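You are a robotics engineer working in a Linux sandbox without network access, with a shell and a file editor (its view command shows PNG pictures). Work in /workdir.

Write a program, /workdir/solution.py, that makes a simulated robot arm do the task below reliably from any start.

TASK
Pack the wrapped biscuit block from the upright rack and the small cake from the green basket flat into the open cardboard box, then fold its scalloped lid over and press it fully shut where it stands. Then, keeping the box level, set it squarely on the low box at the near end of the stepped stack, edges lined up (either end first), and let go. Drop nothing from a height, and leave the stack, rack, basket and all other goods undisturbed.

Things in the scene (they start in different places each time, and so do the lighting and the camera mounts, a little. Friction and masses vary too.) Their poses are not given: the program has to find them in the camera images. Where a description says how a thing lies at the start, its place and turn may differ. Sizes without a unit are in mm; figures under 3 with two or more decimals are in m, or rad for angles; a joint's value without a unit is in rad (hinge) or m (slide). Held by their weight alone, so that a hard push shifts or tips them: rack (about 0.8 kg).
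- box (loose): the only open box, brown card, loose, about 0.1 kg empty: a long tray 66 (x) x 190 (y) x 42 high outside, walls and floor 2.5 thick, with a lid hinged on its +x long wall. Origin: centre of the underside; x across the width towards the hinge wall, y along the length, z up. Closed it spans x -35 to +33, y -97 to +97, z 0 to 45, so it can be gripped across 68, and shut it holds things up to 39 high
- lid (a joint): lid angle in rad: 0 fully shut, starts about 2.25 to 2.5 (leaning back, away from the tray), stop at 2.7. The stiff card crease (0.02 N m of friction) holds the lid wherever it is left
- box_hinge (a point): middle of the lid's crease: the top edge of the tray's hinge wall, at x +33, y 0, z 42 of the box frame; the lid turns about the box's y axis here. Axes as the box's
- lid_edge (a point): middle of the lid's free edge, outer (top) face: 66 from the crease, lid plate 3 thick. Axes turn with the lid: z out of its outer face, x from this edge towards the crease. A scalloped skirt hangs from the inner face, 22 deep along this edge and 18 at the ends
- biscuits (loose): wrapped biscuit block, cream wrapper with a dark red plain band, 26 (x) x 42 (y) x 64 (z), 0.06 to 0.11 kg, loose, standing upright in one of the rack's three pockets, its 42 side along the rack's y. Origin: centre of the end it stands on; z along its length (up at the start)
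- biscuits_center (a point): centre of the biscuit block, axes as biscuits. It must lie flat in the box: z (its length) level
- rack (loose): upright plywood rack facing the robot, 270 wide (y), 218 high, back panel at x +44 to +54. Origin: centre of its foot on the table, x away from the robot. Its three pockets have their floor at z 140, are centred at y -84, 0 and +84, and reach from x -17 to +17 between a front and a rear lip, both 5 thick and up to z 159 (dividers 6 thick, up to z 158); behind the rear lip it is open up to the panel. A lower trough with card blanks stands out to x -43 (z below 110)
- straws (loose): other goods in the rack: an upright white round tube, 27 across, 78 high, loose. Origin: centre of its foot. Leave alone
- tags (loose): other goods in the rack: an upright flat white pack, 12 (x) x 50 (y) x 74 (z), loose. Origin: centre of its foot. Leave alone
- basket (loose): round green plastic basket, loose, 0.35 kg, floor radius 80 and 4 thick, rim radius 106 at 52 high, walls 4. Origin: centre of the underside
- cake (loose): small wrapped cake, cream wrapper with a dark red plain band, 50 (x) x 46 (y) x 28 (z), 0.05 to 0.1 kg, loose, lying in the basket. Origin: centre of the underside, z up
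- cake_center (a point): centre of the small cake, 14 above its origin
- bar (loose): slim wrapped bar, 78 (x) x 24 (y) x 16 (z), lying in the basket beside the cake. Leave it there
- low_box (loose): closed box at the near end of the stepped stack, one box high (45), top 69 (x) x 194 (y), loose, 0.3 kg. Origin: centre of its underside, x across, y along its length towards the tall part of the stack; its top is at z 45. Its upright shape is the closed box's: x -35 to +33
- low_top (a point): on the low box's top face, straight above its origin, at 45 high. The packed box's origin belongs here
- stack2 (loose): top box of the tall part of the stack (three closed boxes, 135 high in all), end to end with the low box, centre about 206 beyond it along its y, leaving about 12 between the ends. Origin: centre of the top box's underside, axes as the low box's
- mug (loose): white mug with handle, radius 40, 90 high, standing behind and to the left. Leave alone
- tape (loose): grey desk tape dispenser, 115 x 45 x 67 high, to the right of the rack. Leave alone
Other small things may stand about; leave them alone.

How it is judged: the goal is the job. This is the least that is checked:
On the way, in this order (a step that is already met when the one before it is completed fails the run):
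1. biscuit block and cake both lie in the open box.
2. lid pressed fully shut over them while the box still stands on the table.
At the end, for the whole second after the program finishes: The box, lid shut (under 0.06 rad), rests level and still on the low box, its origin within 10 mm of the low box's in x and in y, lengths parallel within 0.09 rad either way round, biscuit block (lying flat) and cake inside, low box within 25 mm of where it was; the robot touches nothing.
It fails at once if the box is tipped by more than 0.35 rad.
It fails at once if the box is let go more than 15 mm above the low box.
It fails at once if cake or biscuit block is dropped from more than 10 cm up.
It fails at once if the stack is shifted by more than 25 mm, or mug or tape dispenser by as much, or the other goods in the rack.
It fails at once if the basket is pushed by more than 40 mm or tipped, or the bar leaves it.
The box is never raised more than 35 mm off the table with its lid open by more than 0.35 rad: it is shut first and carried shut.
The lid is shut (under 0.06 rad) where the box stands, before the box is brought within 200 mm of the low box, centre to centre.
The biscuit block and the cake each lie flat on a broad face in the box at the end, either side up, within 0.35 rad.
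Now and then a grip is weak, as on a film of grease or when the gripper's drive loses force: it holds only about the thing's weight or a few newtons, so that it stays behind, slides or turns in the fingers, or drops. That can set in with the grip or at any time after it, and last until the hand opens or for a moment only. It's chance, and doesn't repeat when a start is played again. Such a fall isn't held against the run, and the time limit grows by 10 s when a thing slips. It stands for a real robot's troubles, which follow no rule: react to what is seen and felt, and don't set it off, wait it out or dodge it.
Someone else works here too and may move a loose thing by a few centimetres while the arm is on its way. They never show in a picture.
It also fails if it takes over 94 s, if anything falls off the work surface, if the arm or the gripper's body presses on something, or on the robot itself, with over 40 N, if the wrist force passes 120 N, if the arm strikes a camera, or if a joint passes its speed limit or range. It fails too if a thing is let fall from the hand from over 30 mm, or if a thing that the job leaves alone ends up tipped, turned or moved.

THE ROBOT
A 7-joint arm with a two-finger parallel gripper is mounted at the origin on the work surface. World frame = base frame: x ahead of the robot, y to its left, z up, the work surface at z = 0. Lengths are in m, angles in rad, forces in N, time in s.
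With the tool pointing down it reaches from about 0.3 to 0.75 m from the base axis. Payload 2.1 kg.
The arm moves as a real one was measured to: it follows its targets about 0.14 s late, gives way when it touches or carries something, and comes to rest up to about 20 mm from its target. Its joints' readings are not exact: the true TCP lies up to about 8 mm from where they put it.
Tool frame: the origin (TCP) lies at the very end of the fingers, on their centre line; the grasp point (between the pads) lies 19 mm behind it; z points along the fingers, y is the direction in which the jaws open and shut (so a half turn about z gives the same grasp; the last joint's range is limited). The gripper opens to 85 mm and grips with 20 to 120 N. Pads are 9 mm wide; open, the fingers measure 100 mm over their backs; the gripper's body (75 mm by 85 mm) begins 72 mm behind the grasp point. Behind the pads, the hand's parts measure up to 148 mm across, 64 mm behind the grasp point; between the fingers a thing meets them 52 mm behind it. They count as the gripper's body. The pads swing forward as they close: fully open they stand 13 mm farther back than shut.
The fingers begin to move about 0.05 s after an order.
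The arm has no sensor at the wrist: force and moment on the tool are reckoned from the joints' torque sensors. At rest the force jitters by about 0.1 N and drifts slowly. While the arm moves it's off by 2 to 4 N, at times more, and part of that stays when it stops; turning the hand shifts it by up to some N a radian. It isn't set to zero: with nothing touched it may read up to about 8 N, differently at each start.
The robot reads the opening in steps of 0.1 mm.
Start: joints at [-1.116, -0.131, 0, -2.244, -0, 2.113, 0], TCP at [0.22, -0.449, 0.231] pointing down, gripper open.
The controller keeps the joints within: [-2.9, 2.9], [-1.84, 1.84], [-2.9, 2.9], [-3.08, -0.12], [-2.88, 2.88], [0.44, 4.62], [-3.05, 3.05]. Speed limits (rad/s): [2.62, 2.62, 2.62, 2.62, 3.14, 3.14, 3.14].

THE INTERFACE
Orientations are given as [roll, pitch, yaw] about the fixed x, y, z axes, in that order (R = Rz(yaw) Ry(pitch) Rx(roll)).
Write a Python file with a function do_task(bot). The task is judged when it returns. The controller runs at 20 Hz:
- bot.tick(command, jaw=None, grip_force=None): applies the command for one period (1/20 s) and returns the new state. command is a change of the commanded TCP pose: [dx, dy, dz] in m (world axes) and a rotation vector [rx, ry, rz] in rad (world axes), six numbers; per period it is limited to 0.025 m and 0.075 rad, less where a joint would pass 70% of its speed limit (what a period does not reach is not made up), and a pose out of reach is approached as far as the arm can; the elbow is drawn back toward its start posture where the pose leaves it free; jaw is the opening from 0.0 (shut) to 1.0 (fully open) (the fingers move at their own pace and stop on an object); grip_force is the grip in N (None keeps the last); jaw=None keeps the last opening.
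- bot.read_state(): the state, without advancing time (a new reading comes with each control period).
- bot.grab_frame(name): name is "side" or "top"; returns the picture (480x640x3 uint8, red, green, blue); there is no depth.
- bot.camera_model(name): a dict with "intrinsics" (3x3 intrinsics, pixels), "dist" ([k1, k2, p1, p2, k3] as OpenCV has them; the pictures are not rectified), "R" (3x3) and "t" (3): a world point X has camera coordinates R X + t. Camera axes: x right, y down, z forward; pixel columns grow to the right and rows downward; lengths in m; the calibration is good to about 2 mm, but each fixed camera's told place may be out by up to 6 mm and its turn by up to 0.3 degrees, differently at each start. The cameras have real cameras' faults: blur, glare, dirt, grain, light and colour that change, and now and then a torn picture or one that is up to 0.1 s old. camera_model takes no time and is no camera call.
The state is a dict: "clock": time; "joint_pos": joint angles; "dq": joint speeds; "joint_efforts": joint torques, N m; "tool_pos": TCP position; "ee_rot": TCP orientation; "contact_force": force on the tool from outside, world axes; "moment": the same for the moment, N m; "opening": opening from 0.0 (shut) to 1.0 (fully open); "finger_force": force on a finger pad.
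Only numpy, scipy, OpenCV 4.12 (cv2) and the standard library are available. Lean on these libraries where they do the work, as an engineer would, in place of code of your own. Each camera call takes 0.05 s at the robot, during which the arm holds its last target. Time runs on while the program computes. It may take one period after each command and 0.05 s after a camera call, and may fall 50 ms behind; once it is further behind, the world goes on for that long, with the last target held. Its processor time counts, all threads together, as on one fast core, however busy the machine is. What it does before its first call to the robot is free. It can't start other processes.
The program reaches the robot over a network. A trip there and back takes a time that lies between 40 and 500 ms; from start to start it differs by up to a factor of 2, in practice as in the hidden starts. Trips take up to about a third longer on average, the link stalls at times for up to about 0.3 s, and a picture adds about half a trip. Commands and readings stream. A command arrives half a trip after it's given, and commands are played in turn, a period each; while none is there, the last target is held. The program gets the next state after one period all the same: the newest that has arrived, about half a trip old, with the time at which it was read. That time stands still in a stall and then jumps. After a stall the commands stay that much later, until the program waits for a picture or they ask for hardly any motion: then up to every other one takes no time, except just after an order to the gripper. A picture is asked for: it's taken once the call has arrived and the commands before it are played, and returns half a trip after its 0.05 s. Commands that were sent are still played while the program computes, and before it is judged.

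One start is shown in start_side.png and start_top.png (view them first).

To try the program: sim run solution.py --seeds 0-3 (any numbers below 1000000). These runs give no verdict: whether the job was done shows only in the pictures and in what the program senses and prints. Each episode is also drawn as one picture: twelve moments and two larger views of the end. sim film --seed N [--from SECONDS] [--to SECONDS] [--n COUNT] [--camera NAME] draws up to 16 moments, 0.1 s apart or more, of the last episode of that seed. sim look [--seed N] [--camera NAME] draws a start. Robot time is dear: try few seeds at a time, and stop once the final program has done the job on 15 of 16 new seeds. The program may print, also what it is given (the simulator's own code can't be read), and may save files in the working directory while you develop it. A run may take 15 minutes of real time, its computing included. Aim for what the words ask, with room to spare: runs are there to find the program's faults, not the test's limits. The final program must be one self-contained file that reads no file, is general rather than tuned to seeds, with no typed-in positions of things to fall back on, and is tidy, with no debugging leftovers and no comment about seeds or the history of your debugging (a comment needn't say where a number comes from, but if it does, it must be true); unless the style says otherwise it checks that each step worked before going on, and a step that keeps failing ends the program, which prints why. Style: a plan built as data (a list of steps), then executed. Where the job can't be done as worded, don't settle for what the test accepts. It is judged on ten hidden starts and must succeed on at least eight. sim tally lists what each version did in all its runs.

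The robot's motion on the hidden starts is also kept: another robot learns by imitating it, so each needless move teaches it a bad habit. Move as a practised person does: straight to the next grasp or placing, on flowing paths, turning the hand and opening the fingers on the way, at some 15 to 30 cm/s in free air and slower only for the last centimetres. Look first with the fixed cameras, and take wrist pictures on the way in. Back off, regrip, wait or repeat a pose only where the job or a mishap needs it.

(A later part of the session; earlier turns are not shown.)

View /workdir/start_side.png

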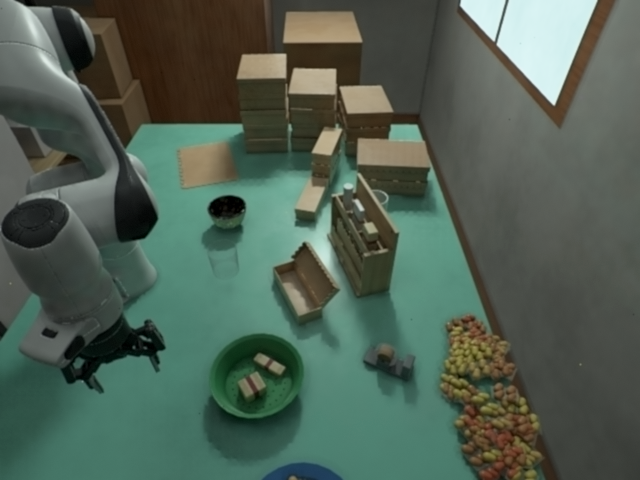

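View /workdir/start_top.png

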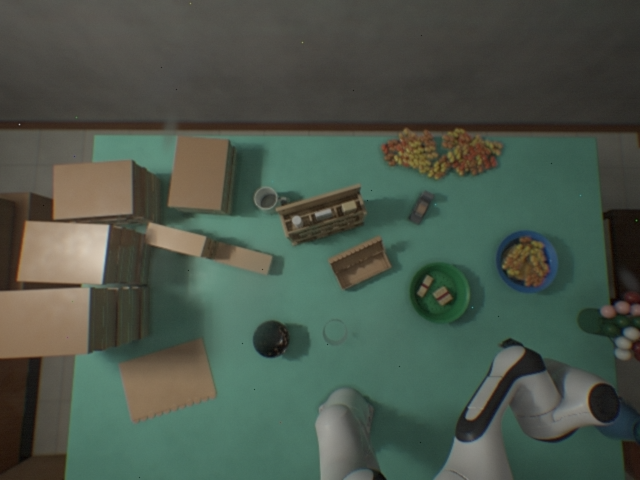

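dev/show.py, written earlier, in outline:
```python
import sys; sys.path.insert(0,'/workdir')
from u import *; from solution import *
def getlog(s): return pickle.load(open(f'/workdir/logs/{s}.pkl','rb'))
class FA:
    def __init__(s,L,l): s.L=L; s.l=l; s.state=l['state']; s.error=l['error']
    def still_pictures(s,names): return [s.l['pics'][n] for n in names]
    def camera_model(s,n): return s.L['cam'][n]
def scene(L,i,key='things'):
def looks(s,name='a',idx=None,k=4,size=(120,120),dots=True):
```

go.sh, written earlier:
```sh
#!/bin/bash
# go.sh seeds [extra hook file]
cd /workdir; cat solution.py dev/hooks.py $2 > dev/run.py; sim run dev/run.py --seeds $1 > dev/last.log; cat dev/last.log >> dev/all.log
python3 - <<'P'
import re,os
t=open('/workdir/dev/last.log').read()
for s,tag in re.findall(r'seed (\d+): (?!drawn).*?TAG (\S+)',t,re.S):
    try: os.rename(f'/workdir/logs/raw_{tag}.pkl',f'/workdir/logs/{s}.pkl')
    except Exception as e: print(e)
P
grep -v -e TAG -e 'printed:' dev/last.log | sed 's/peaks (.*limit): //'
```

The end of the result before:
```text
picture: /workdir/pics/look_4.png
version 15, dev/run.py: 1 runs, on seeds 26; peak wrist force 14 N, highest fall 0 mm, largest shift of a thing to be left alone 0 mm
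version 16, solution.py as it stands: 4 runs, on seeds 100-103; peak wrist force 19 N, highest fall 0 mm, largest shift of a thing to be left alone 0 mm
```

```bash
cd /workdir/dev && export OMP_NUM_THREADS=1 OPENBLAS_NUM_THREADS=1 && ./go.sh 103; python3 show.py 103 | grep -v '== '; python3 - <<'E'
from show import *
L=getlog(103); A=[]
for i in (0,2,3,4,5,6):
    sc=scene(L,i); l=L['looks'][i]; print(i,sc.box.pose)
    for v in sc.views:
        A.append(overlay(l['pics'][v.camera.name],v,[sc.box],k=4,size=(120,120),centre=sc.box.frame[:3,3]+Z*.05+X*.02)); cv2.putText(A[-1],str(i),(3,18),0,.6,(255,255,0),2)
save('a',grid(A,4))
E
```

View /workdir/pics/a.png

```text
seed 103: ran (36.98 s, 1.14 s of it while the program computed)
  {'wrist_N': 17.72, 'joint_speed': 0.6}; upsets: ['box was moved 18 mm at 5.6 s']
    21.1 s, shut lid: the press ended +4 mm from the height of the shut lid
    done: the shut box is off the low box by +0.8 mm across, -1.7 mm along and -0.000 rad
seed 103 drawn, picture: /workdir/pics/film_48_103.png
1 run
seed 103
  0.3 hand err [-6.7  3.9  2.6] miss [-0.   0.  -0.1] dq 0.003
  2.9 hand err [-7.3  3.7  2.2] miss [ 0.4  0.1 -0.9] dq 0.052
  2.9   bar fit 3.99 moved [ 0.1 -0.2] [0.002]
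  2.9   cake fit 3.29 moved [-0.  0.] [0.011]
  4.5 grasp None gap 48.2 force 42.4 miss [ 1.6 -0.4 -0.  -1.3 -1.9  0.3]
  6.8 hand err [-7.3  2.   1.4] miss [-1.3  1.7 -1.5] dq 0.046
  6.8   box fit 0.24 moved [  1.7 -10.4] [-0.004  0.   ] lid 2.50
  8.3 lower -> -0.6 miss [ 0.3 -0.6 -0.6 -1.9 -0.   1.2] push [-6.   1.9 11.2]
 10.4 hand err [-6.4  0.5  0.7] miss [-0.3 -0.  -3.1] dq 0.014
 10.4   rack fit 2.14 moved [ 0.  -0.2] [-0.]
 10.4   biscuit block fit 1.67 moved [0.6 1.9] [-0.037]
 12.0 grasp None gap 40.2 force 42.1 miss [ 1.5 -0.4  0.5 -1.6 -2.4  1.4]
 15.2 hand err [-5.   0.8  1.7] miss [-0.5  0.4 -0.6] dq 0.033
 15.2   box fit -0.04 moved [-2.7 -7.4] [0.009 0.   ] lid 2.50
 16.5 lower -> 2.4 miss [-0.1  2.1  2.4 -1.5  2.7  2.5] push [-2.   0.   5.3]
 18.0 hand err [-6.5  1.2  2.3] miss [ 1.6 -1.3 -9.9] dq 0.097
 18.0   box fit 0.39 moved [ 0.3 -1.9] [0.004 0.   ] lid 2.50
 18.0   confirm cake True [ 0.75 -0.79  0.41 -0.41  0.96] in box [  3. -36.   2.]
 18.0   confirm biscuit block True [ 1.08 -0.69 -0.18 -0.55  1.69] in box [-1. 48.  2.]
 20.9 lower -> 3.9 miss [1.2 1.2 3.9 0.6 1.6 2. ] push [-7.4  0.4 10.9]
 21.1 lower -> 3.9 miss [1.1 1.1 3.9 0.5 1.1 5.2] push [-5.   0.1 10.1]
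 22.1 hand err [-5.8  1.4  1.8] miss [-1.2  0.2 -0.6] dq 0.002
 22.1   box fit 1.48 moved [2.7 4. ] [-0.018  0.   ] lid 0.00
 22.1   box fit 1.48 moved [-0. -0.] [0.001 0.   ] lid 0.00
 22.1   box fit 0.91 moved [2.8 3.3] [-0.026 -0.09 ] lid 0.41
 22.1   box fit 0.91 moved [0.  0.1] [-0.001 -0.001] lid 0.41
 22.1   box fit -0.55 moved [-49.7 -39.2] [-0.075  0.031] lid 2.53
 22.1   box fit -0.49 moved [-0.6 -1.4] [-0.005  0.048] lid 2.58
 22.1   box fit 0.85 moved [1.9 2.4] [-0.022 -0.007] lid 0.99
 22.1   box fit 0.93 moved [-0.1  0.2] [ 0.    -0.071] lid 0.92
 22.1   box fit 0.59 moved [2.2 2.1] [-0.027 -0.051] lid 1.45
 22.1   box fit 0.60 moved [0.3 0.2] [-0.003 -0.002] lid 1.45
 22.1   box fit 0.05 moved [-6.1 -5.9] [ 0.128 -0.153] lid 1.85
 22.1   box fit 0.06 moved [ 0.2 -0.2] [-0.003 -0.008] lid 1.84
 22.1   box fit -0.49 moved [-54.7 -29.8] [-0.018 -0.171] lid 2.23
 22.1   box fit -0.74 moved [0.  0.2] [ 0.004 -0.066] lid 2.16
 23.9 hand err [-5.1  2.3  1.7] miss [-2.9  0.4 -3.6] dq 0.004
 23.9   box fit 4.89 moved [2.1 3.7] [-0.015  0.   ] lid 0.00
 23.9   box fit 4.89 moved [ 0. -0.] [-0.  0.] lid 0.00
 23.9   box fit 2.03 moved [2.4 3.9] [-0.013 -0.093] lid 0.41
 23.9   box fit 5.70 moved [-0.   0.1] [-0.003 -0.401] lid 0.01
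 23.9   box fit 0.98 moved [0.6 0.9] [-0.013  0.042] lid 2.54
 23.9   box fit 0.98 moved [0. 0.] [-0.     0.012] lid 2.55
 23.9   box fit 3.54 moved [0.5 1.6] [-0.015 -0.024] lid 0.98
 23.9   box fit 3.55 moved [0. 0.] [ 0.    -0.012] lid 0.96
 23.9   box fit 2.73 moved [0.8 1. ] [-0.014  0.012] lid 1.51
 23.9   box fit 2.74 moved [-0.1 -0.1] [0.    0.007] lid 1.52
 23.9   box fit 1.79 moved [0.5 1.5] [-0.013 -0.148] lid 1.85
 23.9   box fit 1.81 moved [-0.1  0.1] [ 0.    -0.001] lid 1.85
 23.9   box fit 0.74 moved [0.7 1.1] [-0.013  0.09 ] lid 2.49
 23.9   box fit 1.00 moved [-0.2 -0.1] [-0.    0.04] lid 2.53
 25.5 hand err [-6.1  0.5  1.2] miss [ 0.   0.4 -4.1] dq 0.023
 27.8 lower -> 2.9 miss [ 0.4 -0.1  2.9  0.2  1.4  1.7] push [-6.9  0.   9.7]
 28.4 lower -> 2.7 miss [ 0.3 -0.2  2.7  0.2 -0.4  3.9] push [-3.   0.  10.5]
 29.4 hand err [-5.7  1.   1.8] miss [-0.   0.2 -4.2] dq 0.005
 29.4   box fit 1.00 moved [0.3 0.1] [-0.006  0.   ] lid 0.00
 29.4   low box fit 3.28 moved [ 0.1 -0.6] [0.]
 30.9 grasp None gap 66.8 force 49.5 miss [ 0.7  0.1  1.3 -0.5 -1.6  0.7]
 33.0 hand err [-4.   0.3  1.7] miss [ 0.8 -1.6 -3.9] dq 0.021
 34.2 lower -> 1.3 miss [ 0.4 -0.5  1.3 -0.2  2.4  0.4] push [-3.3 -1.6 11.4]
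 35.6 hand err [-3.5 -0.1  1.3] miss [-0.2 -0.4  1.5] dq 0.004
 35.6   box fit 3.19 moved [ 0.9 -1.6] [-0.  0.] lid 0.00
0 [0.506 0.    0.541 2.499]
2 [ 0.508 -0.01   0.536  2.499]
3 [ 0.508 -0.01   0.536  2.499]
4 [ 0.505 -0.017  0.545  2.499]
5 [ 0.506 -0.019  0.549  2.499]
6 [ 0.506 -0.019  0.549  2.499]
```

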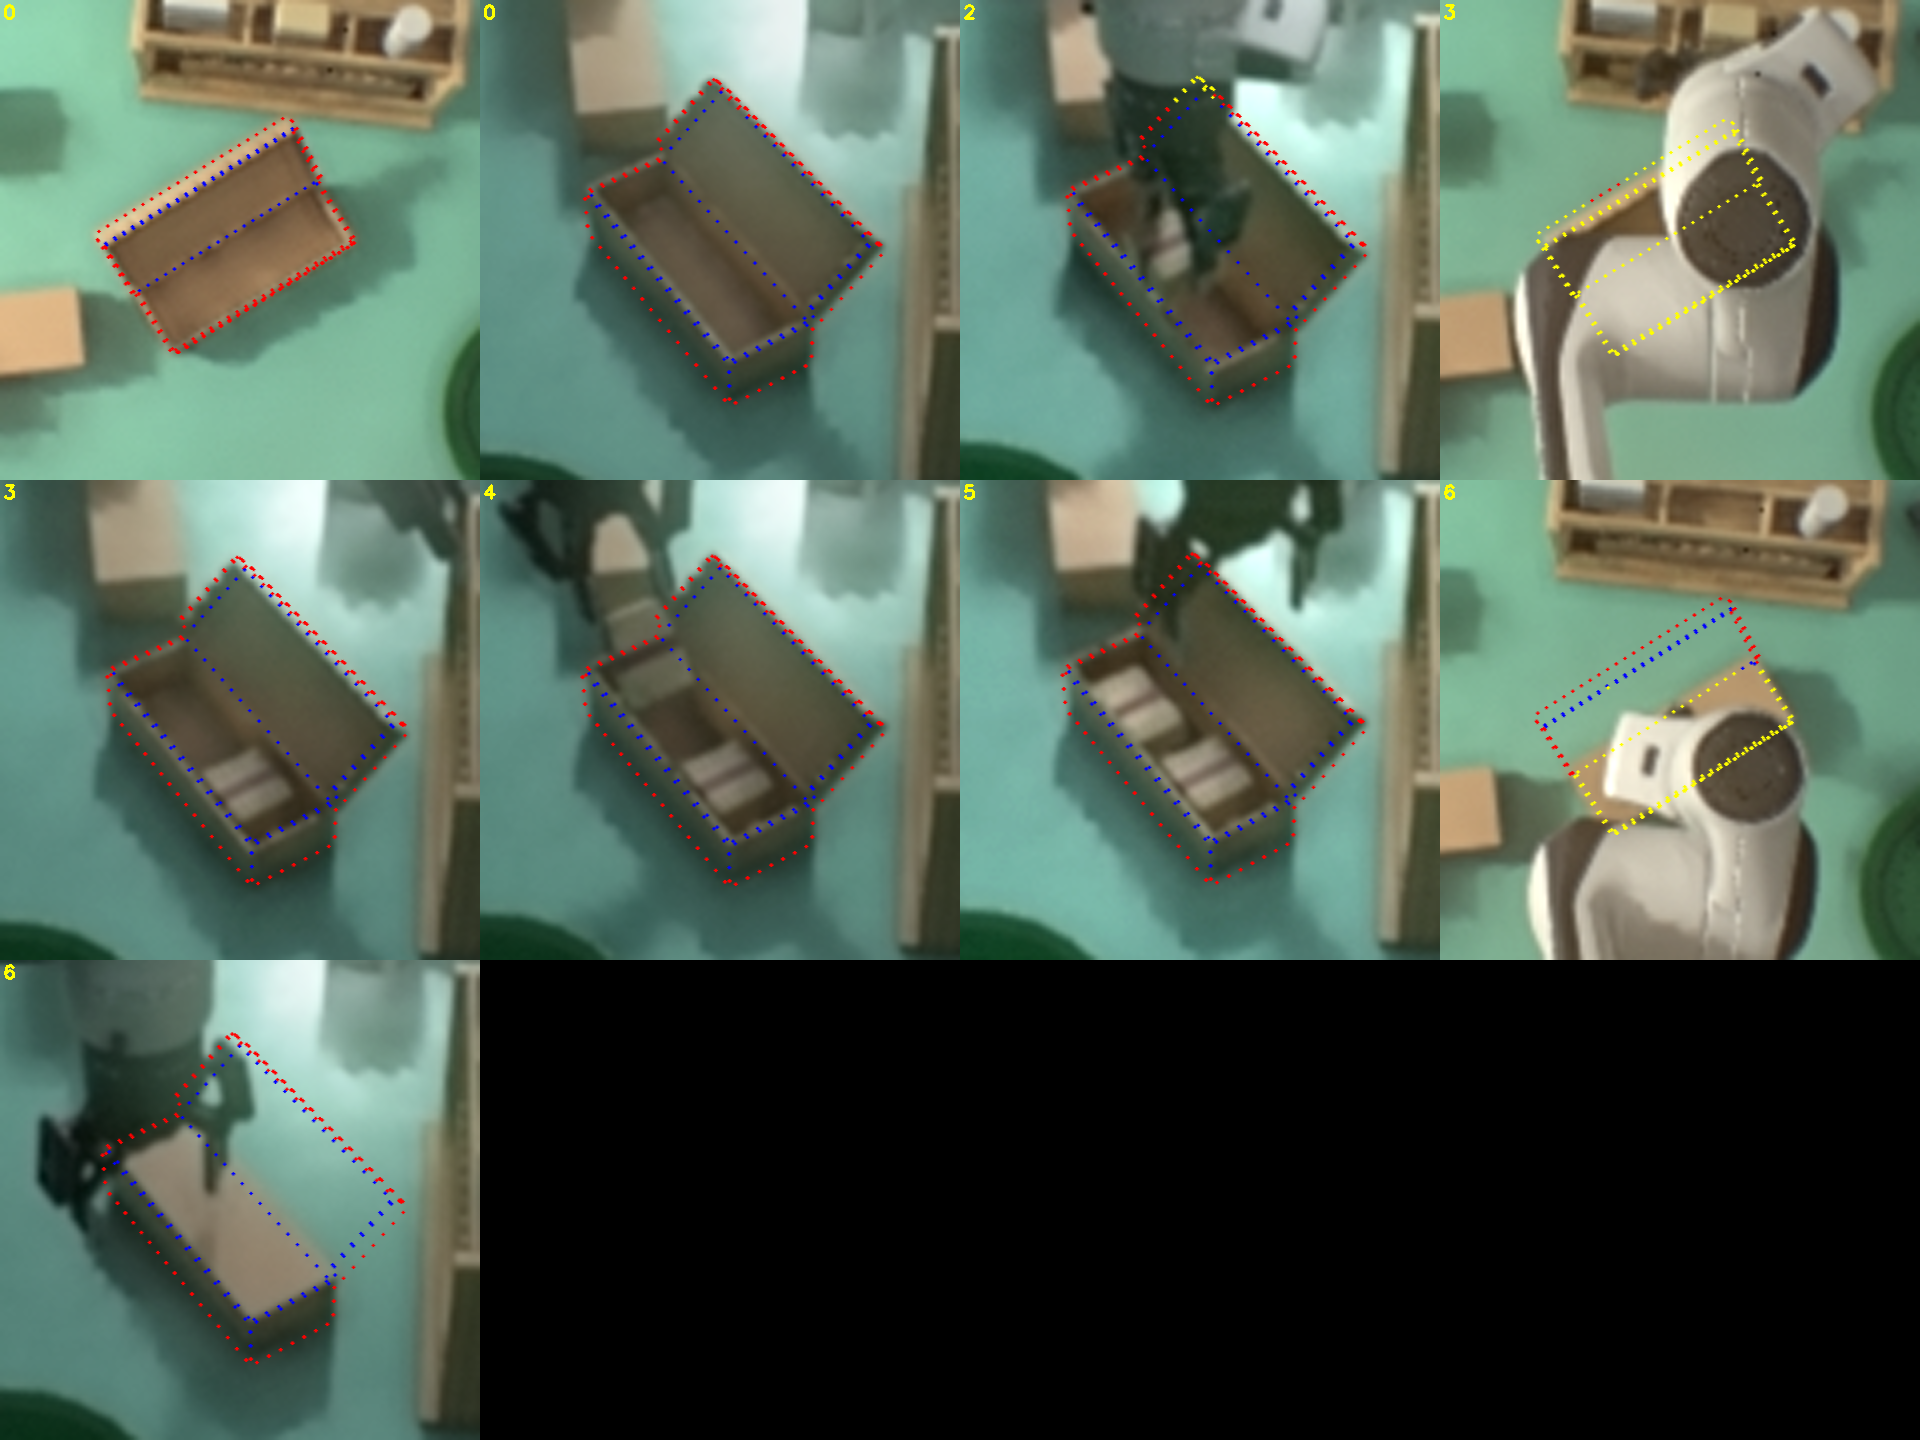

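```bash
cd /workdir/dev && export OMP_NUM_THREADS=1 OPENBLAS_NUM_THREADS=1 && python3 - <<'E'
from show import *
L=getlog(103); truth=np.array([.508,-.0153,.536,2.499])
print({n:c['correction'] for n,c in L['looks'][0]['cams'].items()})
for i in (0,2,3,4,5):
    sc=scene(L,i); sc.locate_hand((2,)); sc.views=sc.views[-1:]; b=sc.box; t=truth.copy() if i else b.pose.copy(); b.pose=t.copy()
    g=np.arange(-4,5)*.0025; sh=np.array([(x,y,0) for x in g for y in g]); F=fit_table(b,sc.views,sh,(0.,),sc.backdrop(b))[0]
    print(i,'best',sh[F.argmax()]*1e3,F.max().round(2),'at truth',F[40].round(2),end=' ')
    for st in ((0,0),(0,.005),(0,-.005),(0,.012)):
        b.pose=t+[*st,0,0]; refine([b],sc.views,sc.backdrop(b)); a=(b.pose-t)[:2]*1e3; refine([b],sc.views,sc.backdrop(b),(2,2)); print(a.round(1),((b.pose-t)[:2]*1e3).round(1),end=' | ')
    print()
    if i==2: print(F.reshape(9,9).round(2))
E
```

```text
{'top': array([-0.002, -0.002,  0.   , -0.002,  0.001,  0.   ]), 'side': array([ 0.002,  0.002, -0.003, -0.002, -0.002, -0.001])}
0 best [-2.5 -5.   0. ] 0.32 at truth 0.23 [-0.2 -0.4] [-0.2 -0.4] | [-0.3 -0.2] [-0.2 -0.3] | [-0.1 -0.6] [-0.2 -0.4] | [-1.3  1.7] [-0.3 -0.3] | 
2 best [2.5 0.  0. ] 0.34 at truth 0.25 [-2.3 -3.7] [-2.7 -3.7] | [-2.5 -2. ] [-2.8 -3.4] | [-1.6 -5.2] [-2.3 -4.3] | [-0.3  4.1] [-1.4  0.1] | 
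[[ 0.16  0.18  0.16  0.12  0.08  0.   -0.06 -0.11 -0.12]
 [ 0.2   0.2   0.17  0.12  0.06  0.02  0.01  0.02  0.04]
 [ 0.15  0.17  0.15  0.11  0.1   0.11  0.14  0.18  0.22]
 [ 0.05  0.09  0.12  0.15  0.17  0.21  0.26  0.3   0.32]
 [-0.08  0.02  0.1   0.19  0.25  0.29  0.29  0.29  0.27]
 [-0.13  0.01  0.15  0.28  0.34  0.33  0.28  0.23  0.18]
 [-0.1   0.05  0.19  0.28  0.3   0.27  0.19  0.1   0.04]
 [-0.08  0.04  0.13  0.18  0.17  0.13  0.04 -0.04 -0.1 ]
 [-0.11 -0.04  0.    0.02  0.   -0.06 -0.13 -0.2  -0.26]]
3 best [2.5 0.  0. ] 0.23 at truth 0.15 [-2.2 -3.3] [-2.3 -3.5] | [-2.9 -1.8] [-2.4 -3.1] | [-2.  -4.2] [-2.2 -3.6] | [2.1 7.3] [2.6 7.4] | 
4 best [0. 5. 0.] 0.24 at truth 0.14 [-2.7 -2.3] [-2.9 -2.2] | [-2.8 -1.9] [-2.9 -2.2] | [-2.1 -3.8] [-2.7 -2.6] | [1.5 7.3] [2. 7.] | 
5 best [-2.5 -2.5  0. ] 0.54 at truth 0.53 [-2.1 -4. ] [-2.2 -4.2] | [-2.9 -2. ] [-2.5 -3.7] | [-1.6 -5.1] [-1.9 -4.7] | [0.3 5.8] [-0.4  3.9] |
```

```bash
cd /workdir && cat solution.py | sed -n 1,760p
```

```bash
cd /workdir && sed -n 760,1560p solution.py
```

```text
"""Pack the cake and the biscuit block, shut the box and set it on the low box.

Things are found by fitting models made of cuboids to the edges in the two fixed cameras'
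pictures. The gripper is fitted in the same way, which takes out the error between the cameras
and the joint readings. The job itself is the list PLAN at the end of the file.
"""
import collections
import itertools

import cv2
import numpy as np
from scipy.interpolate import interp1d
from scipy.spatial.transform import Rotation, Slerp

cv2.setNumThreads(1)

MM = 1e-3
X, Y, Z = np.eye(3)
DOWN = np.diag([1.0, -1.0, -1.0])


class Mishap(Exception):
    """A step did not work. `resume` names the step to go on from, if not the usual one."""

    def __init__(self, why, resume=None):
        super().__init__(why)
        self.resume = resume


# ------------------------------------------------------------------ geometry


def turn(vector):
    return cv2.Rodrigues(np.asarray(vector, float))[0]


def frame(origin=(0, 0, 0), rotation=np.eye(3)):
    T = np.eye(4)
    T[:3, :3], T[:3, 3] = rotation, origin
    return T


def apply(T, points):
    return np.asarray(points) @ T[:3, :3].T + T[:3, 3]


def shifted(T, shift):
    return frame(shift) @ T


def moved(T, change):
    return frame(T[:3, 3] + change[:3], turn(change[3:]) @ T[:3, :3])


def difference(a, b):
    """The shift and rotation vector (world axes) that take pose b to pose a."""
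    return np.r_[a[:3, 3] - b[:3, 3], Rotation.from_matrix(a[:3, :3] @ b[:3, :3].T).as_rotvec()]


def between(a, b, share):
    return moved(a, share * difference(b, a))


def heading(T):
    return np.arctan2(T[1, 0], T[0, 0])


def wrap(angle, period=2 * np.pi):
    return (angle + period / 2) % period - period / 2


def unit(v):
    return v / np.maximum(np.linalg.norm(v, axis=-1, keepdims=True), 1e-12)


def lattice(radius, step):
    """Level shifts on a square grid within a circle."""
    ticks = np.arange(-round(radius / step), round(radius / step) + 1) * step
    shifts = np.stack(np.meshgrid(ticks, ticks, [0.0]), -1).reshape(-1, 3)
    return shifts[np.linalg.norm(shifts, axis=1) <= radius * 1.01]


def block(x, y, z, T=np.eye(4)):
    """A cuboid (frame at its centre, half sizes) from its spans in mm in the frame T."""
    spans = np.sort(np.array([x, y, z], float)) * MM
    return T @ frame(spans.mean(1)), np.diff(spans).ravel() / 2


def strut(a, b, width, thickness, T=np.eye(4)):
    """A cuboid between two points (y, z) in mm, `width` wide along x."""
    dy, dz = np.subtract(b, a)
    T = T @ frame((0, a[0] * MM, a[1] * MM), turn(X * np.arctan2(-dy, dz)))
    return block((-width / 2, width / 2), (-thickness / 2, thickness / 2), (0, np.hypot(dy, dz)), T)


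def carried(blocks, T):
    return [(T @ centre, half) for centre, half in blocks]


def spun(angle):
    return frame(rotation=turn(Z * angle))


def cylinder(radius, z):
    side = radius * np.tan(np.pi / 8)
    return [block((-radius, radius), (-side, side), z, spun(k * np.pi / 4)) for k in range(4)]


CIRCLE = np.array([turn(Z * k * np.pi / 8) @ X for k in range(16)])
CORNERS = np.array(list(itertools.product((-1, 1), repeat=3)), float)
EDGES = np.array([(i, j) for i in range(8) for j in range(i) if (i ^ j) in (1, 2, 4)])


class Solid:
    """A union of cuboids."""

    def __init__(self, blocks, T=np.eye(4)):
        frames = T @ np.array([b[0] for b in blocks])
        self.axes, self.centres = frames[:, :3, :3], frames[:, :3, 3]
        self.halves = np.array([b[1] for b in blocks])

    def corners(self):
        return self.centres[:, None] + (CORNERS * self.halves[:, None]) @ self.axes.transpose(0, 2, 1)

    def edge_points(self, spacing, eye=None):
        """Points along the edges, evenly spaced as seen from `eye`; their directions and cuboids."""
        corners = self.corners()
        start = corners[:, EDGES[:, 0]].reshape(-1, 3)
        span = corners[:, EDGES[:, 1]].reshape(-1, 3) - start
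        length = np.linalg.norm(span if eye is None else np.cross(span, unit(start - eye)), axis=1)
        counts = np.round(length / spacing).astype(int)
        edge = np.repeat(np.arange(len(counts)), counts)
        share = (np.arange(len(edge)) - (np.cumsum(counts) - counts)[edge] + 0.5) / counts[edge]
        return start[edge] + span[edge] * share[:, None], unit(span[edge]), edge // len(EDGES)

    def surface_points(self, spacing):
        return np.concatenate([self.corners().reshape(-1, 3), self.edge_points(spacing)[0]])

    def cast(self, eye, points):
        """How far the rays from eye through the points get (1 = to the point), and the face hit."""
        origin = np.einsum("mij,mi->jm", self.axes, eye - self.centres).astype(np.float32)[:, :, None]
        ray = self.axes.transpose(2, 0, 1).astype(np.float32) @ (points - eye).T.astype(np.float32)
        inverse = 1 / (ray + np.float32(1e-12))
        middle, half = -origin * inverse, self.halves.T.astype(np.float32)[:, :, None] * np.abs(inverse)
        near = middle - half
        entry = near.max(0)
        entry[entry > (middle + half).min(0)] = np.inf
        first, rays = entry.argmin(0), np.arange(len(points))
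        return entry[first, rays], self.axes[first, :, near[:, first, rays].argmax(0)]

    def clearance(self, points, far=0.04):
        """The least distance of the points from the solid, negative inside, `far` at most."""
        corners = self.corners().reshape(-1, 3)
        points = points[((points > corners.min(0) - far) & (points < corners.max(0) + far)).all(1)]
        gap = np.abs((points[None] - self.centres[:, None]) @ self.axes) - self.halves[:, None]
        return (np.linalg.norm(np.maximum(gap, 0), axis=2) + np.minimum(gap.max(2), 0)).min(initial=far)


# ------------------------------------------------------------------ the things' shapes

HINGE = np.array([33, 0, 42]) * MM
BOX_FLOOR, BOX_RIM, BOX_HEIGHT, BOX_WIDTH = 2.5 * MM, 42 * MM, 45 * MM, 68 * MM
BOX_MIDDLE = -1 * MM * X
TRAY = [block((-33, 33), (-95, 95), (0, 2.5)),
        block((-33, -30.5), (-95, 95), (0, 42)), block((30.5, 33), (-95, 95), (0, 42)),
        block((-33, 33), (-95, -92.5), (0, 42)), block((-33, 33), (92.5, 95), (0, 42))]
LID = [block((-68, 0), (-97, 97), (0, 3)), block((-68, -66), (-97, 97), (-20, 0)),
       block((-68, -4), (-97, -95), (-15, 0)), block((-68, -4), (95, 97), (-15, 0))]
LID_AT_START = 2.37
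SHUT_BOX = [block((-35, 33), (-97, 97), (23, 45)), block((-33, 33), (-95, 95), (0, 23))]
TALL_STACK = [block((-35, 33), (-97, 97), (0, 135))]
STACK_PITCH = 206 * MM
RACK = [block((44, 54), (-135, 135), (0, 218)), block((-43, 44), (-135, 135), (0, 4)),
        block((-31, 44), (-135, -127), (0, 160)), block((-31, 44), (127, 135), (0, 160)),
        block((-22, -17), (-127, 127), (135, 159)), block((-20, 44), (-127, 127), (0, 140))]
RACK_TROUGH = [block((-43, 0), (-135, 135), (0, 55)), block((-31, 0), (-135, 135), (0, 110))]
POCKETS, POCKET_FLOOR = (-84 * MM, 0.0, 84 * MM), 140 * MM
BASKET = cylinder(76, (0, 4)) + [strut((80, 2), (104, 51), 41, 4, spun(k * np.pi / 8)) for k in range(16)]
BASKET_FLOOR, BASKET_RADIUS = 4 * MM, 80 * MM
MUG, MUG_HEIGHT = cylinder(70, (0, 90)), 90 * MM  # with room for its handle to point any way

# Kinds of edge, by what lies on their inner and outer side: an upward face, an upright one, the table.
TOP_TABLE, WALL_TABLE, TOP_WALL, TOP_TOP, WALL_WALL = range(5)
# Log-odds of an edge of each kind, as weights on how much the picture gets redder inward, brighter
# inward, changes brightness either way, and a constant.
CARD_EDGES = np.float32([[5.5, 1.3, 2.2, -3.1], [4.2, -1.2, 2.7, -2.9], [0.5, 1.9, 2.0, -1.3],
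                         [0, 0, 2.4, -1.0], [0, 0, 1.9, -0.8]])
WRAPPER_EDGES = np.float32([[4.0, 1.5, 1.5, -3.4], [4.3, 0, 0.5, -2.4], [0.8, 2.2, 2.0, -1.8],
                            [0, 3.0, 1.8, -2.0], [0, 0.5, 0.8, -0.3]])
BASKET_EDGES = np.float32([[-4.5, -0.5, 1.5, -2.2]] * 5)


class Thing:
    """Something with a pose (x, y, yaw) on a level support at height z.

    `warmth` says how its outline shows: 1 redder than the table, -1 greener, 0 darker.
    """

    spacing, edges = 9 * MM, CARD_EDGES

    def __init__(self, name, blocks, pose=(0, 0, 0), warmth=1):
        self.name, self.blocks, self.warmth = name, blocks, warmth
        self.pose, self.z, self.lost = np.array(pose, float), 0.0, False

    @property
    def frame(self):
        return frame((*self.pose[:2], self.z), turn(Z * self.pose[2]))

    def put(self, T):
        self.pose[:3], self.z = (*T[:2, 3], heading(T)), T[2, 3]

    def local(self, point):
        return apply(np.linalg.inv(self.frame), point)

    def doubt(self, views):
        """How far fitting it to the views may be expected to change each number of its pose."""
        return [0.02, 0.02, 0.3]

    def shape(self):
        return self.blocks

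    def solid(self):
        return Solid(self.shape(), self.frame)

    def motions(self, points, parts):
        """How points on the thing move with each number of its pose: (points, numbers, 3)."""
        swing = np.cross(Z, points - self.frame[:3, 3])
        return np.stack([np.broadcast_to(X, swing.shape), np.broadcast_to(Y, swing.shape), swing], 1)

    def crisp(self, points):
        """Which of the points on its model's edges can be relied on to show as straight edges."""
        return np.ones(len(points), bool)

    def band(self, eye):
        """Points on its red band that face the eye, and beside the band: (3, points, 3)."""
        return np.zeros((3, 0, 3))


class Basket(Thing):
    edges = BASKET_EDGES

    def __init__(self):
        super().__init__("basket", BASKET, warmth=-1)

    def doubt(self, views):
        """Being round, it has no yaw to be found."""
        return super().doubt(views)[:2] + [1e-6]


class Box(Thing):
    """The box to be packed. The fourth number of its pose is the lid's angle; at 0 it is not fitted."""

    def __init__(self):
        super().__init__("box", TRAY, (0, 0, 0, LID_AT_START))

    def doubt(self, views):
        """The crease holds the lid still, and one camera alone can mistake its scallops for its edge."""
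        return super().doubt(views) + [0.3 if len(views) > 1 else 1e-6]

    def shape(self):
        return SHUT_BOX if self.pose[3] == 0 else TRAY + carried(LID, self.lid)

    @property
    def lid(self):
        return frame(HINGE, turn(Y * self.pose[3]))

    def motions(self, points, parts):
        T = self.frame
        lid = np.cross(T[:3, 1], points - apply(T, HINGE)) * (parts >= len(TRAY))[:, None]
        return np.concatenate([super().motions(points, parts), lid[:, None]], 1)


class Goods(Thing):
    """A wrapped block with a red band round its longest axis. `up` is the size that is upright."""

    spacing, edges = 5 * MM, WRAPPER_EDGES

    def __init__(self, name, sizes, up):
        super().__init__(name, [])
        self.sizes = sorted(sizes)
        self.rest(up)

    def rest(self, up):
        self.up = up
        x, y = (s for s in self.sizes if s != up)
        self.extent = np.array([x, y, up]) * MM
        self.blocks = [block((-x / 2, x / 2), (-y / 2, y / 2), (0, up))]

    @property
    def flat(self):
        return self.up == self.sizes[0]

    @property
    def in_rack(self):
        return self.z > POCKET_FLOOR / 2

    def top_points(self):
        """Points on its upper face, clear of the band."""
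        return apply(self.frame, self.extent * [(x, y, 1) for x in (-0.25, 0.25) for y in (-0.25, 0.25)])

    def crisp(self, points):
        return points[:, 2] > (self.z + self.extent[2] - 15 * MM if self.in_rack else -np.inf)

    def band(self, eye):
        if self.in_rack:
            return super().band(eye)
        solid, axis = self.solid(), np.argmax(self.extent)
        reach = solid.axes[0].T * solid.halves[0][:, None]
        a, b = np.delete(reach, axis, 0)
        points = [solid.centres[0] + face + share * side
                  for face, side in ((a, b), (-a, b), (b, a), (-b, a)) for share in (-0.5, 0, 0.5)
                  if unit(face) @ unit(eye - solid.centres[0]) > 0.5]
        return np.reshape(points, (-1, 3)) + np.multiply.outer([0, -12 * MM, 12 * MM], unit(reach[axis]))[:, None]


# ------------------------------------------------------------------ the robot's shape

FULL_GAP = 85 * MM
FLANGE, TOOL_LENGTH = 0.107, 0.2984
LINKS = [(0, 0.333, 0), (0, 0, -1), (0, 0.316, 1), (0.0825, 0, 1), (-0.0825, 0.384, -1), (0, 0, 1), (0.088, 0, 1)]
# Capsules (link, from, to, radius) that cover the arm down to the gripper's flange.
ARM_COVER = [(0, (0, 0, -0.3), (0, 0, 0), 0.09), (1, (0, 0, -0.07), (0, 0, 0.07), 0.08),
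             (2, (0, 0, -0.316), (0, 0, -0.05), 0.08), (3, (0, 0, -0.06), (0, 0, 0.06), 0.08),
             (2, (0, 0, -0.07), (0.0825, 0.03, 0), 0.075), (3, (0, 0, 0.03), (-0.0825, 0.08, 0), 0.075),
             (4, (0, 0, -0.3), (0, 0.03, -0.19), 0.068), (4, (0, 0.06, -0.2), (0, 0.09, -0.02), 0.045),
             (5, (0, 0, -0.075), (0, 0, 0.01), 0.06), (5, (0, 0, 0), (0.088, 0, 0), 0.056),
             (6, (0, 0, -0.045), (0, 0, 0.07), 0.053), (6, (0.025, 0.06, 0.08), (0.06, 0.025, 0.08), 0.03),
             (6, (0.045, 0.075, 0.083), (0.075, 0.045, 0.083), 0.02)]
WRIST = [block((-50, 100), (-40, 40), (-240, -195), spun(np.pi / 4))]


def link_frames(joints):
    frames, T = [], np.eye(4)
    for (a, d, quarters), q in zip(LINKS, joints):
        T = T @ frame(X * a, turn(X * quarters * np.pi / 2)) @ frame(Z * d, turn(Z * q))
        frames.append(T)
    return np.array(frames)


def jacobian(links, point, link=6):
    axes = links[:, :3, 2] * (np.arange(7) <= link)[:, None]
    return np.r_[np.cross(axes, apply(links[link], point) - links[:, :3, 3]).T, axes.T]


def finger_swing(gap):
    return np.arcsin((gap / MM / 2 - 5.5) / 57.5)


def tip_setback(gap):
    """How far behind the TCP the fingertips stand with the jaws `gap` apart."""
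    return (57.2 - 57.5 * np.cos(finger_swing(gap))) * MM


def hand_blocks(gap):
    """The gripper in the tool frame: a body, and a parallel linkage on either side."""
    pad, tip = gap / MM / 2, -tip_setback(gap) / MM
    crank = 0.58 - finger_swing(gap)
    elbow = np.array([31 + 31.7 * np.cos(crank), -124 + 31.7 * np.sin(crank)])
    blocks = cylinder(34, (-191, -143)) + [block((-16, 16), (-26.5, 26.5), (-150, -99.5)),
                                           block((-9.5, 9.5), (-38, 38), (-150, -115))]
    for side in (spun(0), spun(np.pi)):
        blocks += [block((-4.5, 4.5), (pad, pad + 7.5), (tip - 38, tip), side),
                   block((-6.7, 6.7), (pad + 3.3, pad + 13), (tip - 58, tip - 25.5), side),
                   strut((pad + 4, tip - 58), (pad + 24.5, tip - 68), 16, 8.5, side),
                   strut((pad + 25, tip - 65.5), elbow - (0, 4), 24, 10, side),
                   strut((13, -112), (pad + 8, tip - 62), 25, 9.5, side),
                   strut((30.6, -123), elbow, 9, 9, side)]
    return blocks


def hand_points(gap):
    """Points on the hand for keeping clear of things, with the fingers' roots taken wide."""
< truncated lines 373-492 >
...g * thinning, eye)
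        seen = (solid.cast(eye, points)[0] > 0.9996) & thing.crisp(points)
        points, along, parts, n = points[seen], along[seen], parts[seen], seen.sum()
        inward = unit(np.cross(points - eye, along)) * view.camera.pixel_size(points)[:, None]
        probes = np.concatenate([points + k * inward for k in (1.5, -1.5, 0.3, -0.3)])
        depth, face = solid.cast(eye, probes)
        depth, face = np.minimum(depth, 2).reshape(4, n), face.reshape(4, n, 3)
        own = depth < 2
        keep = (own[0] != own[1]) & (own[2] != own[3])
        if thing.warmth > 0:
            crease = (np.abs((face[2] * face[3]).sum(1)) < 0.8) | (np.abs(depth[2] - depth[3]) > 0.008)
            keep |= crease & own[:2].any(0)
        self.band, self.whole = thing.band(eye), keep.sum()
        depth, face = depth[:2], face[:2]
        for other in others:
            reached, hit = other.cast(eye, np.concatenate([probes[:2 * n], points, self.band[0]]))
            nearer = reached[:2 * n].reshape(2, n) < depth
            depth[nearer], face[nearer] = reached[:2 * n][nearer.ravel()], hit[:2 * n][nearer.ravel()]
            keep &= reached[2 * n:3 * n] > 0.9996
            self.band = self.band[:, reached[3 * n:] > 0.9996]
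        table = depth == 2
        top = (np.abs(face[..., 2]) > 0.6) & ~table
        rank = 4 * ~table + 2 * top + own[:2]
        inward[rank[1] > rank[0]] *= -1
        kinds = np.where(table.any(0), WALL_TABLE - top.sum(0), np.choose(top.sum(0), (WALL_WALL, TOP_WALL, TOP_TOP)))
        self.points, self.along, self.inward = points[keep], along[keep], inward[keep]
        self.parts, self.kinds = parts[keep], kinds[keep]
        self.rim, self.odds = self.kinds <= WALL_TABLE, thing.edges[self.kinds].T

    def normals(self, points, along, inward):
        """The points' pixels, the edges' inward unit normals, and the pixels per step inward."""
        here, ahead, inside = self.view.camera.project(np.stack([points, points + along * MM, points + inward]))
        normal = unit((ahead - here)[:, ::-1] * np.float32([1, -1]))
        gain = ((inside - here) * normal).sum(1)
        return here, normal * np.sign(gain)[:, None], np.abs(gain)

    def evidence(self, shifts, yaw):
        """The summed log-odds of the thing being there, turned by yaw and moved by each shift."""
        view, R, centre = self.view, turn(Z * yaw), self.thing.frame[:3, 3]
        points = (self.points - centre) @ R.T + centre
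        normal = self.normals(points, self.along @ R.T, self.inward @ R.T)[1].astype(np.float32)
        pixels = view.camera.project(points, shifts)
        light, warm = across_edge(lookup(view.coarse, pixels), normal)
        light, (redder, brighter, either, constant) = np.tanh(12 * light), self.odds
        odds = redder * np.tanh(25 * warm) + brighter * light + either * np.abs(light) + constant
        total = (np.maximum(odds, -2.5) * lookup(view.clear, pixels)).sum(1)
        if self.band.size:
            pixels = view.camera.project((self.band - centre) @ R.T + centre, shifts).swapaxes(0, 1)
            bright, warm = lookup(view.bright, pixels), lookup(view.warm, pixels)
            stripe = np.minimum(4 * (bright[1:].min(0) - bright[0]), 14 * (warm[0] - warm[1:].max(0)))
            total += self.whole * ((1.5 * np.tanh(stripe) - 0.4) * lookup(view.clear, pixels[0])).mean(1)
        return total

    def measure(self, reach):
        """For each point: how many pixels inward the picture's edge lies, its weight, and the
        pixels that the point moves inward per metre along each world axis."""
        view = self.view
        pixels, normal, gain = self.normals(self.points, self.along, self.inward)
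        offsets = np.arange(-reach, reach + 0.1, 0.5)
        slope = lookup(view.fine, pixels + offsets[:, None, None] * normal)
        light, warm = across_edge(slope / (lookup(view.level, pixels)[:, None] + 1), normal)
        if self.thing.warmth:
            light = np.where((self.odds[1] > 1.6) & ~self.rim, np.maximum(light, 0), light)
            strength = np.hypot(light, 2.5 * np.where(self.rim, np.maximum(warm * self.thing.warmth, 0), warm))
        else:
            strength = np.maximum(-light, 0)
        before, middle, after = strength[:-2], strength[1:-1], strength[2:]
        peaks = np.where((middle >= before) & (middle > after), middle, 0)
        peaks = peaks * np.exp(-0.5 * (offsets[1:-1, None] / (0.6 * reach)) ** 2)
        best = peaks.argmax(0), np.arange(len(pixels))
        bend = np.maximum(2 * middle[best] - before[best] - after[best], 1e-9)
        offset = offsets[1:-1][best[0]] + np.clip(0.25 * (after[best] - before[best]) / bend, -0.5, 0.5)
        weight = np.tanh(peaks[best] * 10) ** 2 * (lookup(view.clear, pixels) > 0.99)
        weight *= np.where(self.odds[3] < -1.1, 1, 0.4)
        return offset, weight, self.inward * (gain / (self.inward ** 2).sum(1))[:, None]


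STAY = np.zeros((1, 3))


def fit_table(thing, views, shifts, yaws, others=(), thinning=2):
    """How well the thing fits, for each yaw (rows) and shift (columns): the views' log-odds per
    point of its outline. Hidden parts count neither for nor against."""
    outlines = [Outline(thing, view, others, thinning) for view in views]
    evidence = np.sum([[o.evidence(shifts, yaw) for yaw in yaws] for o in outlines], 0)
    return evidence / max(1, *(o.whole for o in outlines))


def search(thing, views, shifts=STAY, yaws=(0.0,), others=(), thinning=2, penalty=0.0):
    """Move the thing by the shift and yaw that fit the views best. Returns that fit."""
    fits = fit_table(thing, views, shifts, yaws, others, thinning)
    i, j = np.unravel_index(np.argmax(fits - penalty), fits.shape)
    thing.pose[:3] += (*shifts[j, :2], yaws[i])
    return fits[i, j]


def robust_step(J, offset, weight, prior, pull):
    """A Gauss-Newton step that discounts stray edges, and the information behind it."""
    step = np.zeros(J.shape[1])
    for scale in (2.0, 1.0, 0.7, 0.5):
        w = weight / (1 + ((offset - J @ step) / scale) ** 2) / PIXEL_NOISE ** 2
        information = J.T @ (J * w[:, None]) + prior
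        step = np.linalg.solve(information, J.T @ (w * offset) + prior @ pull)
    return step, information


def refine(things, views, others=(), reaches=(3, 2), calibrate=False):
    """Fit the things' poses, and if asked the cameras' mounts, to the edges in the views."""
    cameras = [view.camera for view in views if calibrate]
    starts = np.cumsum([0] + [len(thing.pose) for thing in things] + [6] * len(cameras))
    prior = np.diag(np.concatenate([thing.doubt(views) for thing in things] + [CAMERA_DOUBT] * len(cameras)) ** -2.0)
    for reach in reaches:
        rows, solids = [], {thing: thing.solid() for thing in things if thing.warmth > 0}
        for (i, thing), (k, view) in itertools.product(enumerate(things), enumerate(views, len(things))):
            outline = Outline(thing, view, [s for t, s in solids.items() if t is not thing] + list(others))
            offset, weight, gain = outline.measure(reach)
            J = np.zeros((len(gain), len(prior)))
            J[:, starts[i]:starts[i + 1]] = np.einsum("nkj,nj->nk", thing.motions(outline.points, outline.parts), gain)
            if calibrate:
                J[:, starts[k]:starts[k + 1]] = -np.c_[gain, np.cross(outline.points - view.camera.eye, gain)]
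            rows.append((J, offset, weight))
        pull = np.concatenate([np.zeros(starts[len(things)])] + [-camera.correction for camera in cameras])
        steps = np.split(robust_step(*map(np.concatenate, zip(*rows)), prior, pull)[0], starts[1:])
        for thing, step in zip(things, steps):
            thing.pose += step
        for camera, step in zip(cameras, steps[len(things):]):
            camera.correct(step)


# ------------------------------------------------------------------ the arm

PERIOD = 0.05
FAST, BRISK, CAREFUL, CREEP = 0.27, 0.17, 0.10, 0.03
TURN_RATE = 1.15
BLEND = np.hanning(10)[1:-1] / np.hanning(10).sum()
LAG, PERIODS_IN_FLIGHT = 0.11, 3
# A model of the arm's soft controller and joint friction, in line with its recorded motion.
JOINT_STIFFNESS, JOINT_DAMPING = np.diag([40, 30, 50, 25, 35, 25, 10]), np.diag([4, 6, 5, 5, 3, 2, 1])
TOOL_STIFFNESS, TOOL_DAMPING = np.diag([400] * 3 + [15] * 3), np.diag([37] * 3 + [2] * 3)
JOINT_FRICTION = np.array([0.85, 1.45, 0.6, 0.9, 0.95, 0.47, 0.32])
LINK_MASSES = [(1, 3.2, (0, -0.07, 0.03)), (2, 2.4, (0.04, 0.02, -0.04)), (3, 2.9, (-0.04, 0.04, 0.02)),
               (4, 2.5, (0, 0.04, -0.11)), (5, 2.0, (0.06, 0, 0)), (6, 2.0, (0, 0, 0.13))]
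TRIM_LIMIT, TRIM_LEAK = np.array([0.04] * 3 + [0.15] * 3), np.array([0.08, 0.08, 0.015, 0.08, 0.08, 0.08])


class Arm:
    """Follows blended paths. Poses given to it are where the cameras should see the TCP.

    `error` is the shift from the joints' reading to the cameras' view. `aim` is where the reading
    should go, `track` where it should have been lately, and `sent` the pose commanded so far.
    """

    def __init__(self, bot):
        self.bot, self.state = bot, bot.read_state()
        self.error = np.zeros(3)
        self.aim = self.sent = self.reading
        self.track = collections.deque([self.aim] * 12, 12)
        self.stalled, self.backlog = False, 0
        self.velocity, self.miss, self.trim = np.zeros((3, 6))
        self.joint_velocity, self.friction = np.zeros((2, 7))
        self.free_force = np.array(self.state["contact_force"])
        self.jaw, self.grip_force = FULL_GAP, 40.0
        self.held_gap, self.taken_at, self.faltered = None, None, False

    @property
    def reading(self):
        return frame(self.state["tool_pos"], Rotation.from_euler("xyz", self.state["ee_rot"]).as_matrix())

    @property
    def pose(self):
        return shifted(self.reading, self.error)

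    @property
    def target(self):
        return shifted(self.aim, self.error)

    @property
    def gap(self):
        return self.state["opening"] * FULL_GAP

    @property
    def push(self):
        """The force on the tool beyond its slowly drifting reading in free air."""
        return self.state["contact_force"] - self.free_force

    def lead(self):
        """How far the command must lead the aim for all joints to follow it LAG late."""
        links = link_frames(self.state["joint_pos"])
        J, flange = jacobian(links, Z * TOOL_LENGTH), jacobian(links, Z * FLANGE)
        inverse = J.T @ np.linalg.inv(J @ J.T + 9e-4 * np.eye(6))
        speed = inverse @ self.velocity
        acceleration, self.joint_velocity = (speed - self.joint_velocity) / PERIOD, speed
        self.friction = np.clip(self.friction + (speed + 2.5 * inverse @ self.miss) * PERIOD / 0.002, -1, 1)
        torque = JOINT_FRICTION * self.friction + 0.08 * acceleration
        torque += (JOINT_DAMPING + flange.T @ TOOL_DAMPING @ flange) @ speed
        for link, mass, centre in LINK_MASSES:
            lever = jacobian(links, centre, link)[:3]
            torque += mass * lever.T @ lever @ acceleration
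        return J @ np.linalg.solve(JOINT_STIFFNESS + flange.T @ TOOL_STIFFNESS @ flange, torque) - LAG * self.velocity

    def tick(self, aim, touching=False):
        """One period towards `aim`, as the joints read it. While touching, height is not corrected."""
        ease = PERIOD / (PERIOD + LAG)
        self.velocity += ease * (difference(aim, self.aim) / PERIOD - self.velocity)
        self.aim = aim
        step = difference(moved(aim, self.lead() + self.trim + 0.35 * self.miss), self.sent)
        for part, limit in ((step[:3], 0.024), (step[3:], 0.072)):
            part *= min(1, limit / (np.linalg.norm(part) + 1e-12))
        self.sent = moved(self.sent, step)
        clock = self.state["clock"]
        self.state = self.bot.tick(step, jaw=self.jaw / FULL_GAP, grip_force=self.grip_force)
        self.track.append(between(self.track[-1], aim, ease))
        periods = (self.state["clock"] - clock) / PERIOD
        if self.stalled:
            # After a stall of the link, commands are played that much later until the next picture.
            self.backlog = min(max(self.backlog, round(periods) - 1), 8)
        self.stalled = periods < 0.3
        if self.stalled:
            return
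        self.free_force += np.clip(self.push, -0.22, 0.22)
        late = PERIODS_IN_FLIGHT + self.backlog
        self.miss = difference(self.track[-late], self.reading)
        pace = difference(self.track[-late], self.track[-late - 1])
        for miss, v, slow, most in ((self.miss[:3], pace[:3], 0.003, 0.008), (self.miss[3:], pace[3:], 0.01, 0.03)):
            # At speed, an error along the path is mostly the network's delay.
            miss[:] = np.clip(miss - v * (v @ miss) / (v @ v + slow ** 2), -most, most)
        self.miss[2] *= not touching
        haste = min(1, np.linalg.norm(pace[:3]) / 0.012 + np.linalg.norm(pace[3:]) / 0.05)
        self.trim = np.clip(self.trim * (1 - TRIM_LEAK * haste) + 0.06 * self.miss, -TRIM_LIMIT, TRIM_LIMIT)

    def path(self, waypoints):
        """(aim, jaw) for each period, through (pose, speed[, jaw]) waypoints with rounded corners."""
        poses, times, jaws = [self.aim], [0.0], [self.jaw]
        for pose, speed, *jaw in waypoints:
            poses.append(shifted(pose, -self.error))
            shift, rotation = np.linalg.norm(difference(poses[-1], poses[-2]).reshape(2, 3), axis=1)
            times.append(times[-1] + max(shift / speed, rotation / TURN_RATE, 1e-3))
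            jaws += jaw or jaws[-1:]
        poses = np.array(poses)
        clock = np.clip(np.arange(2 - len(BLEND), times[-1] / PERIOD + len(BLEND)) * PERIOD, 0, times[-1])
        sharp = np.concatenate([Slerp(times, Rotation.from_matrix(poses[:, :3, :3]))(clock).as_matrix(),
                                interp1d(times, poses[:, :3, 3:], axis=0)(clock)], 2)
        smooth = np.lib.stride_tricks.sliding_window_view(sharp, len(BLEND), 0) @ BLEND
        rotations = Rotation.from_matrix(smooth[:, :, :3]).as_matrix()
        # The fingers follow an order sooner than the arm, so theirs is taken early in the blend.
        legs = np.searchsorted(times, clock[1:])
        return [(frame(T[:, 3], R), jaws[leg]) for T, R, leg in zip(smooth, rotations, legs)]

    def stop(self):
        """Stay where the hand is."""
        self.aim = self.reading
        self.come_to_rest()

    def come_to_rest(self):
        self.track.extend([self.aim] * len(self.track))
        self.velocity[:] = self.joint_velocity[:] = self.miss[:] = 0

    @property
    def holding(self):
        return self.held_gap is not None and self.gap > self.held_gap - 8 * MM

    @property
    def can_put_back(self):
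        """Whether the hand is still above the place where it took hold."""
        return self.taken_at is not None and np.linalg.norm((self.aim - self.taken_at)[:2, 3]) < 15 * MM

    @property
    def weak(self):
        return self.state["finger_force"] < 0.5 * self.grip_force
```

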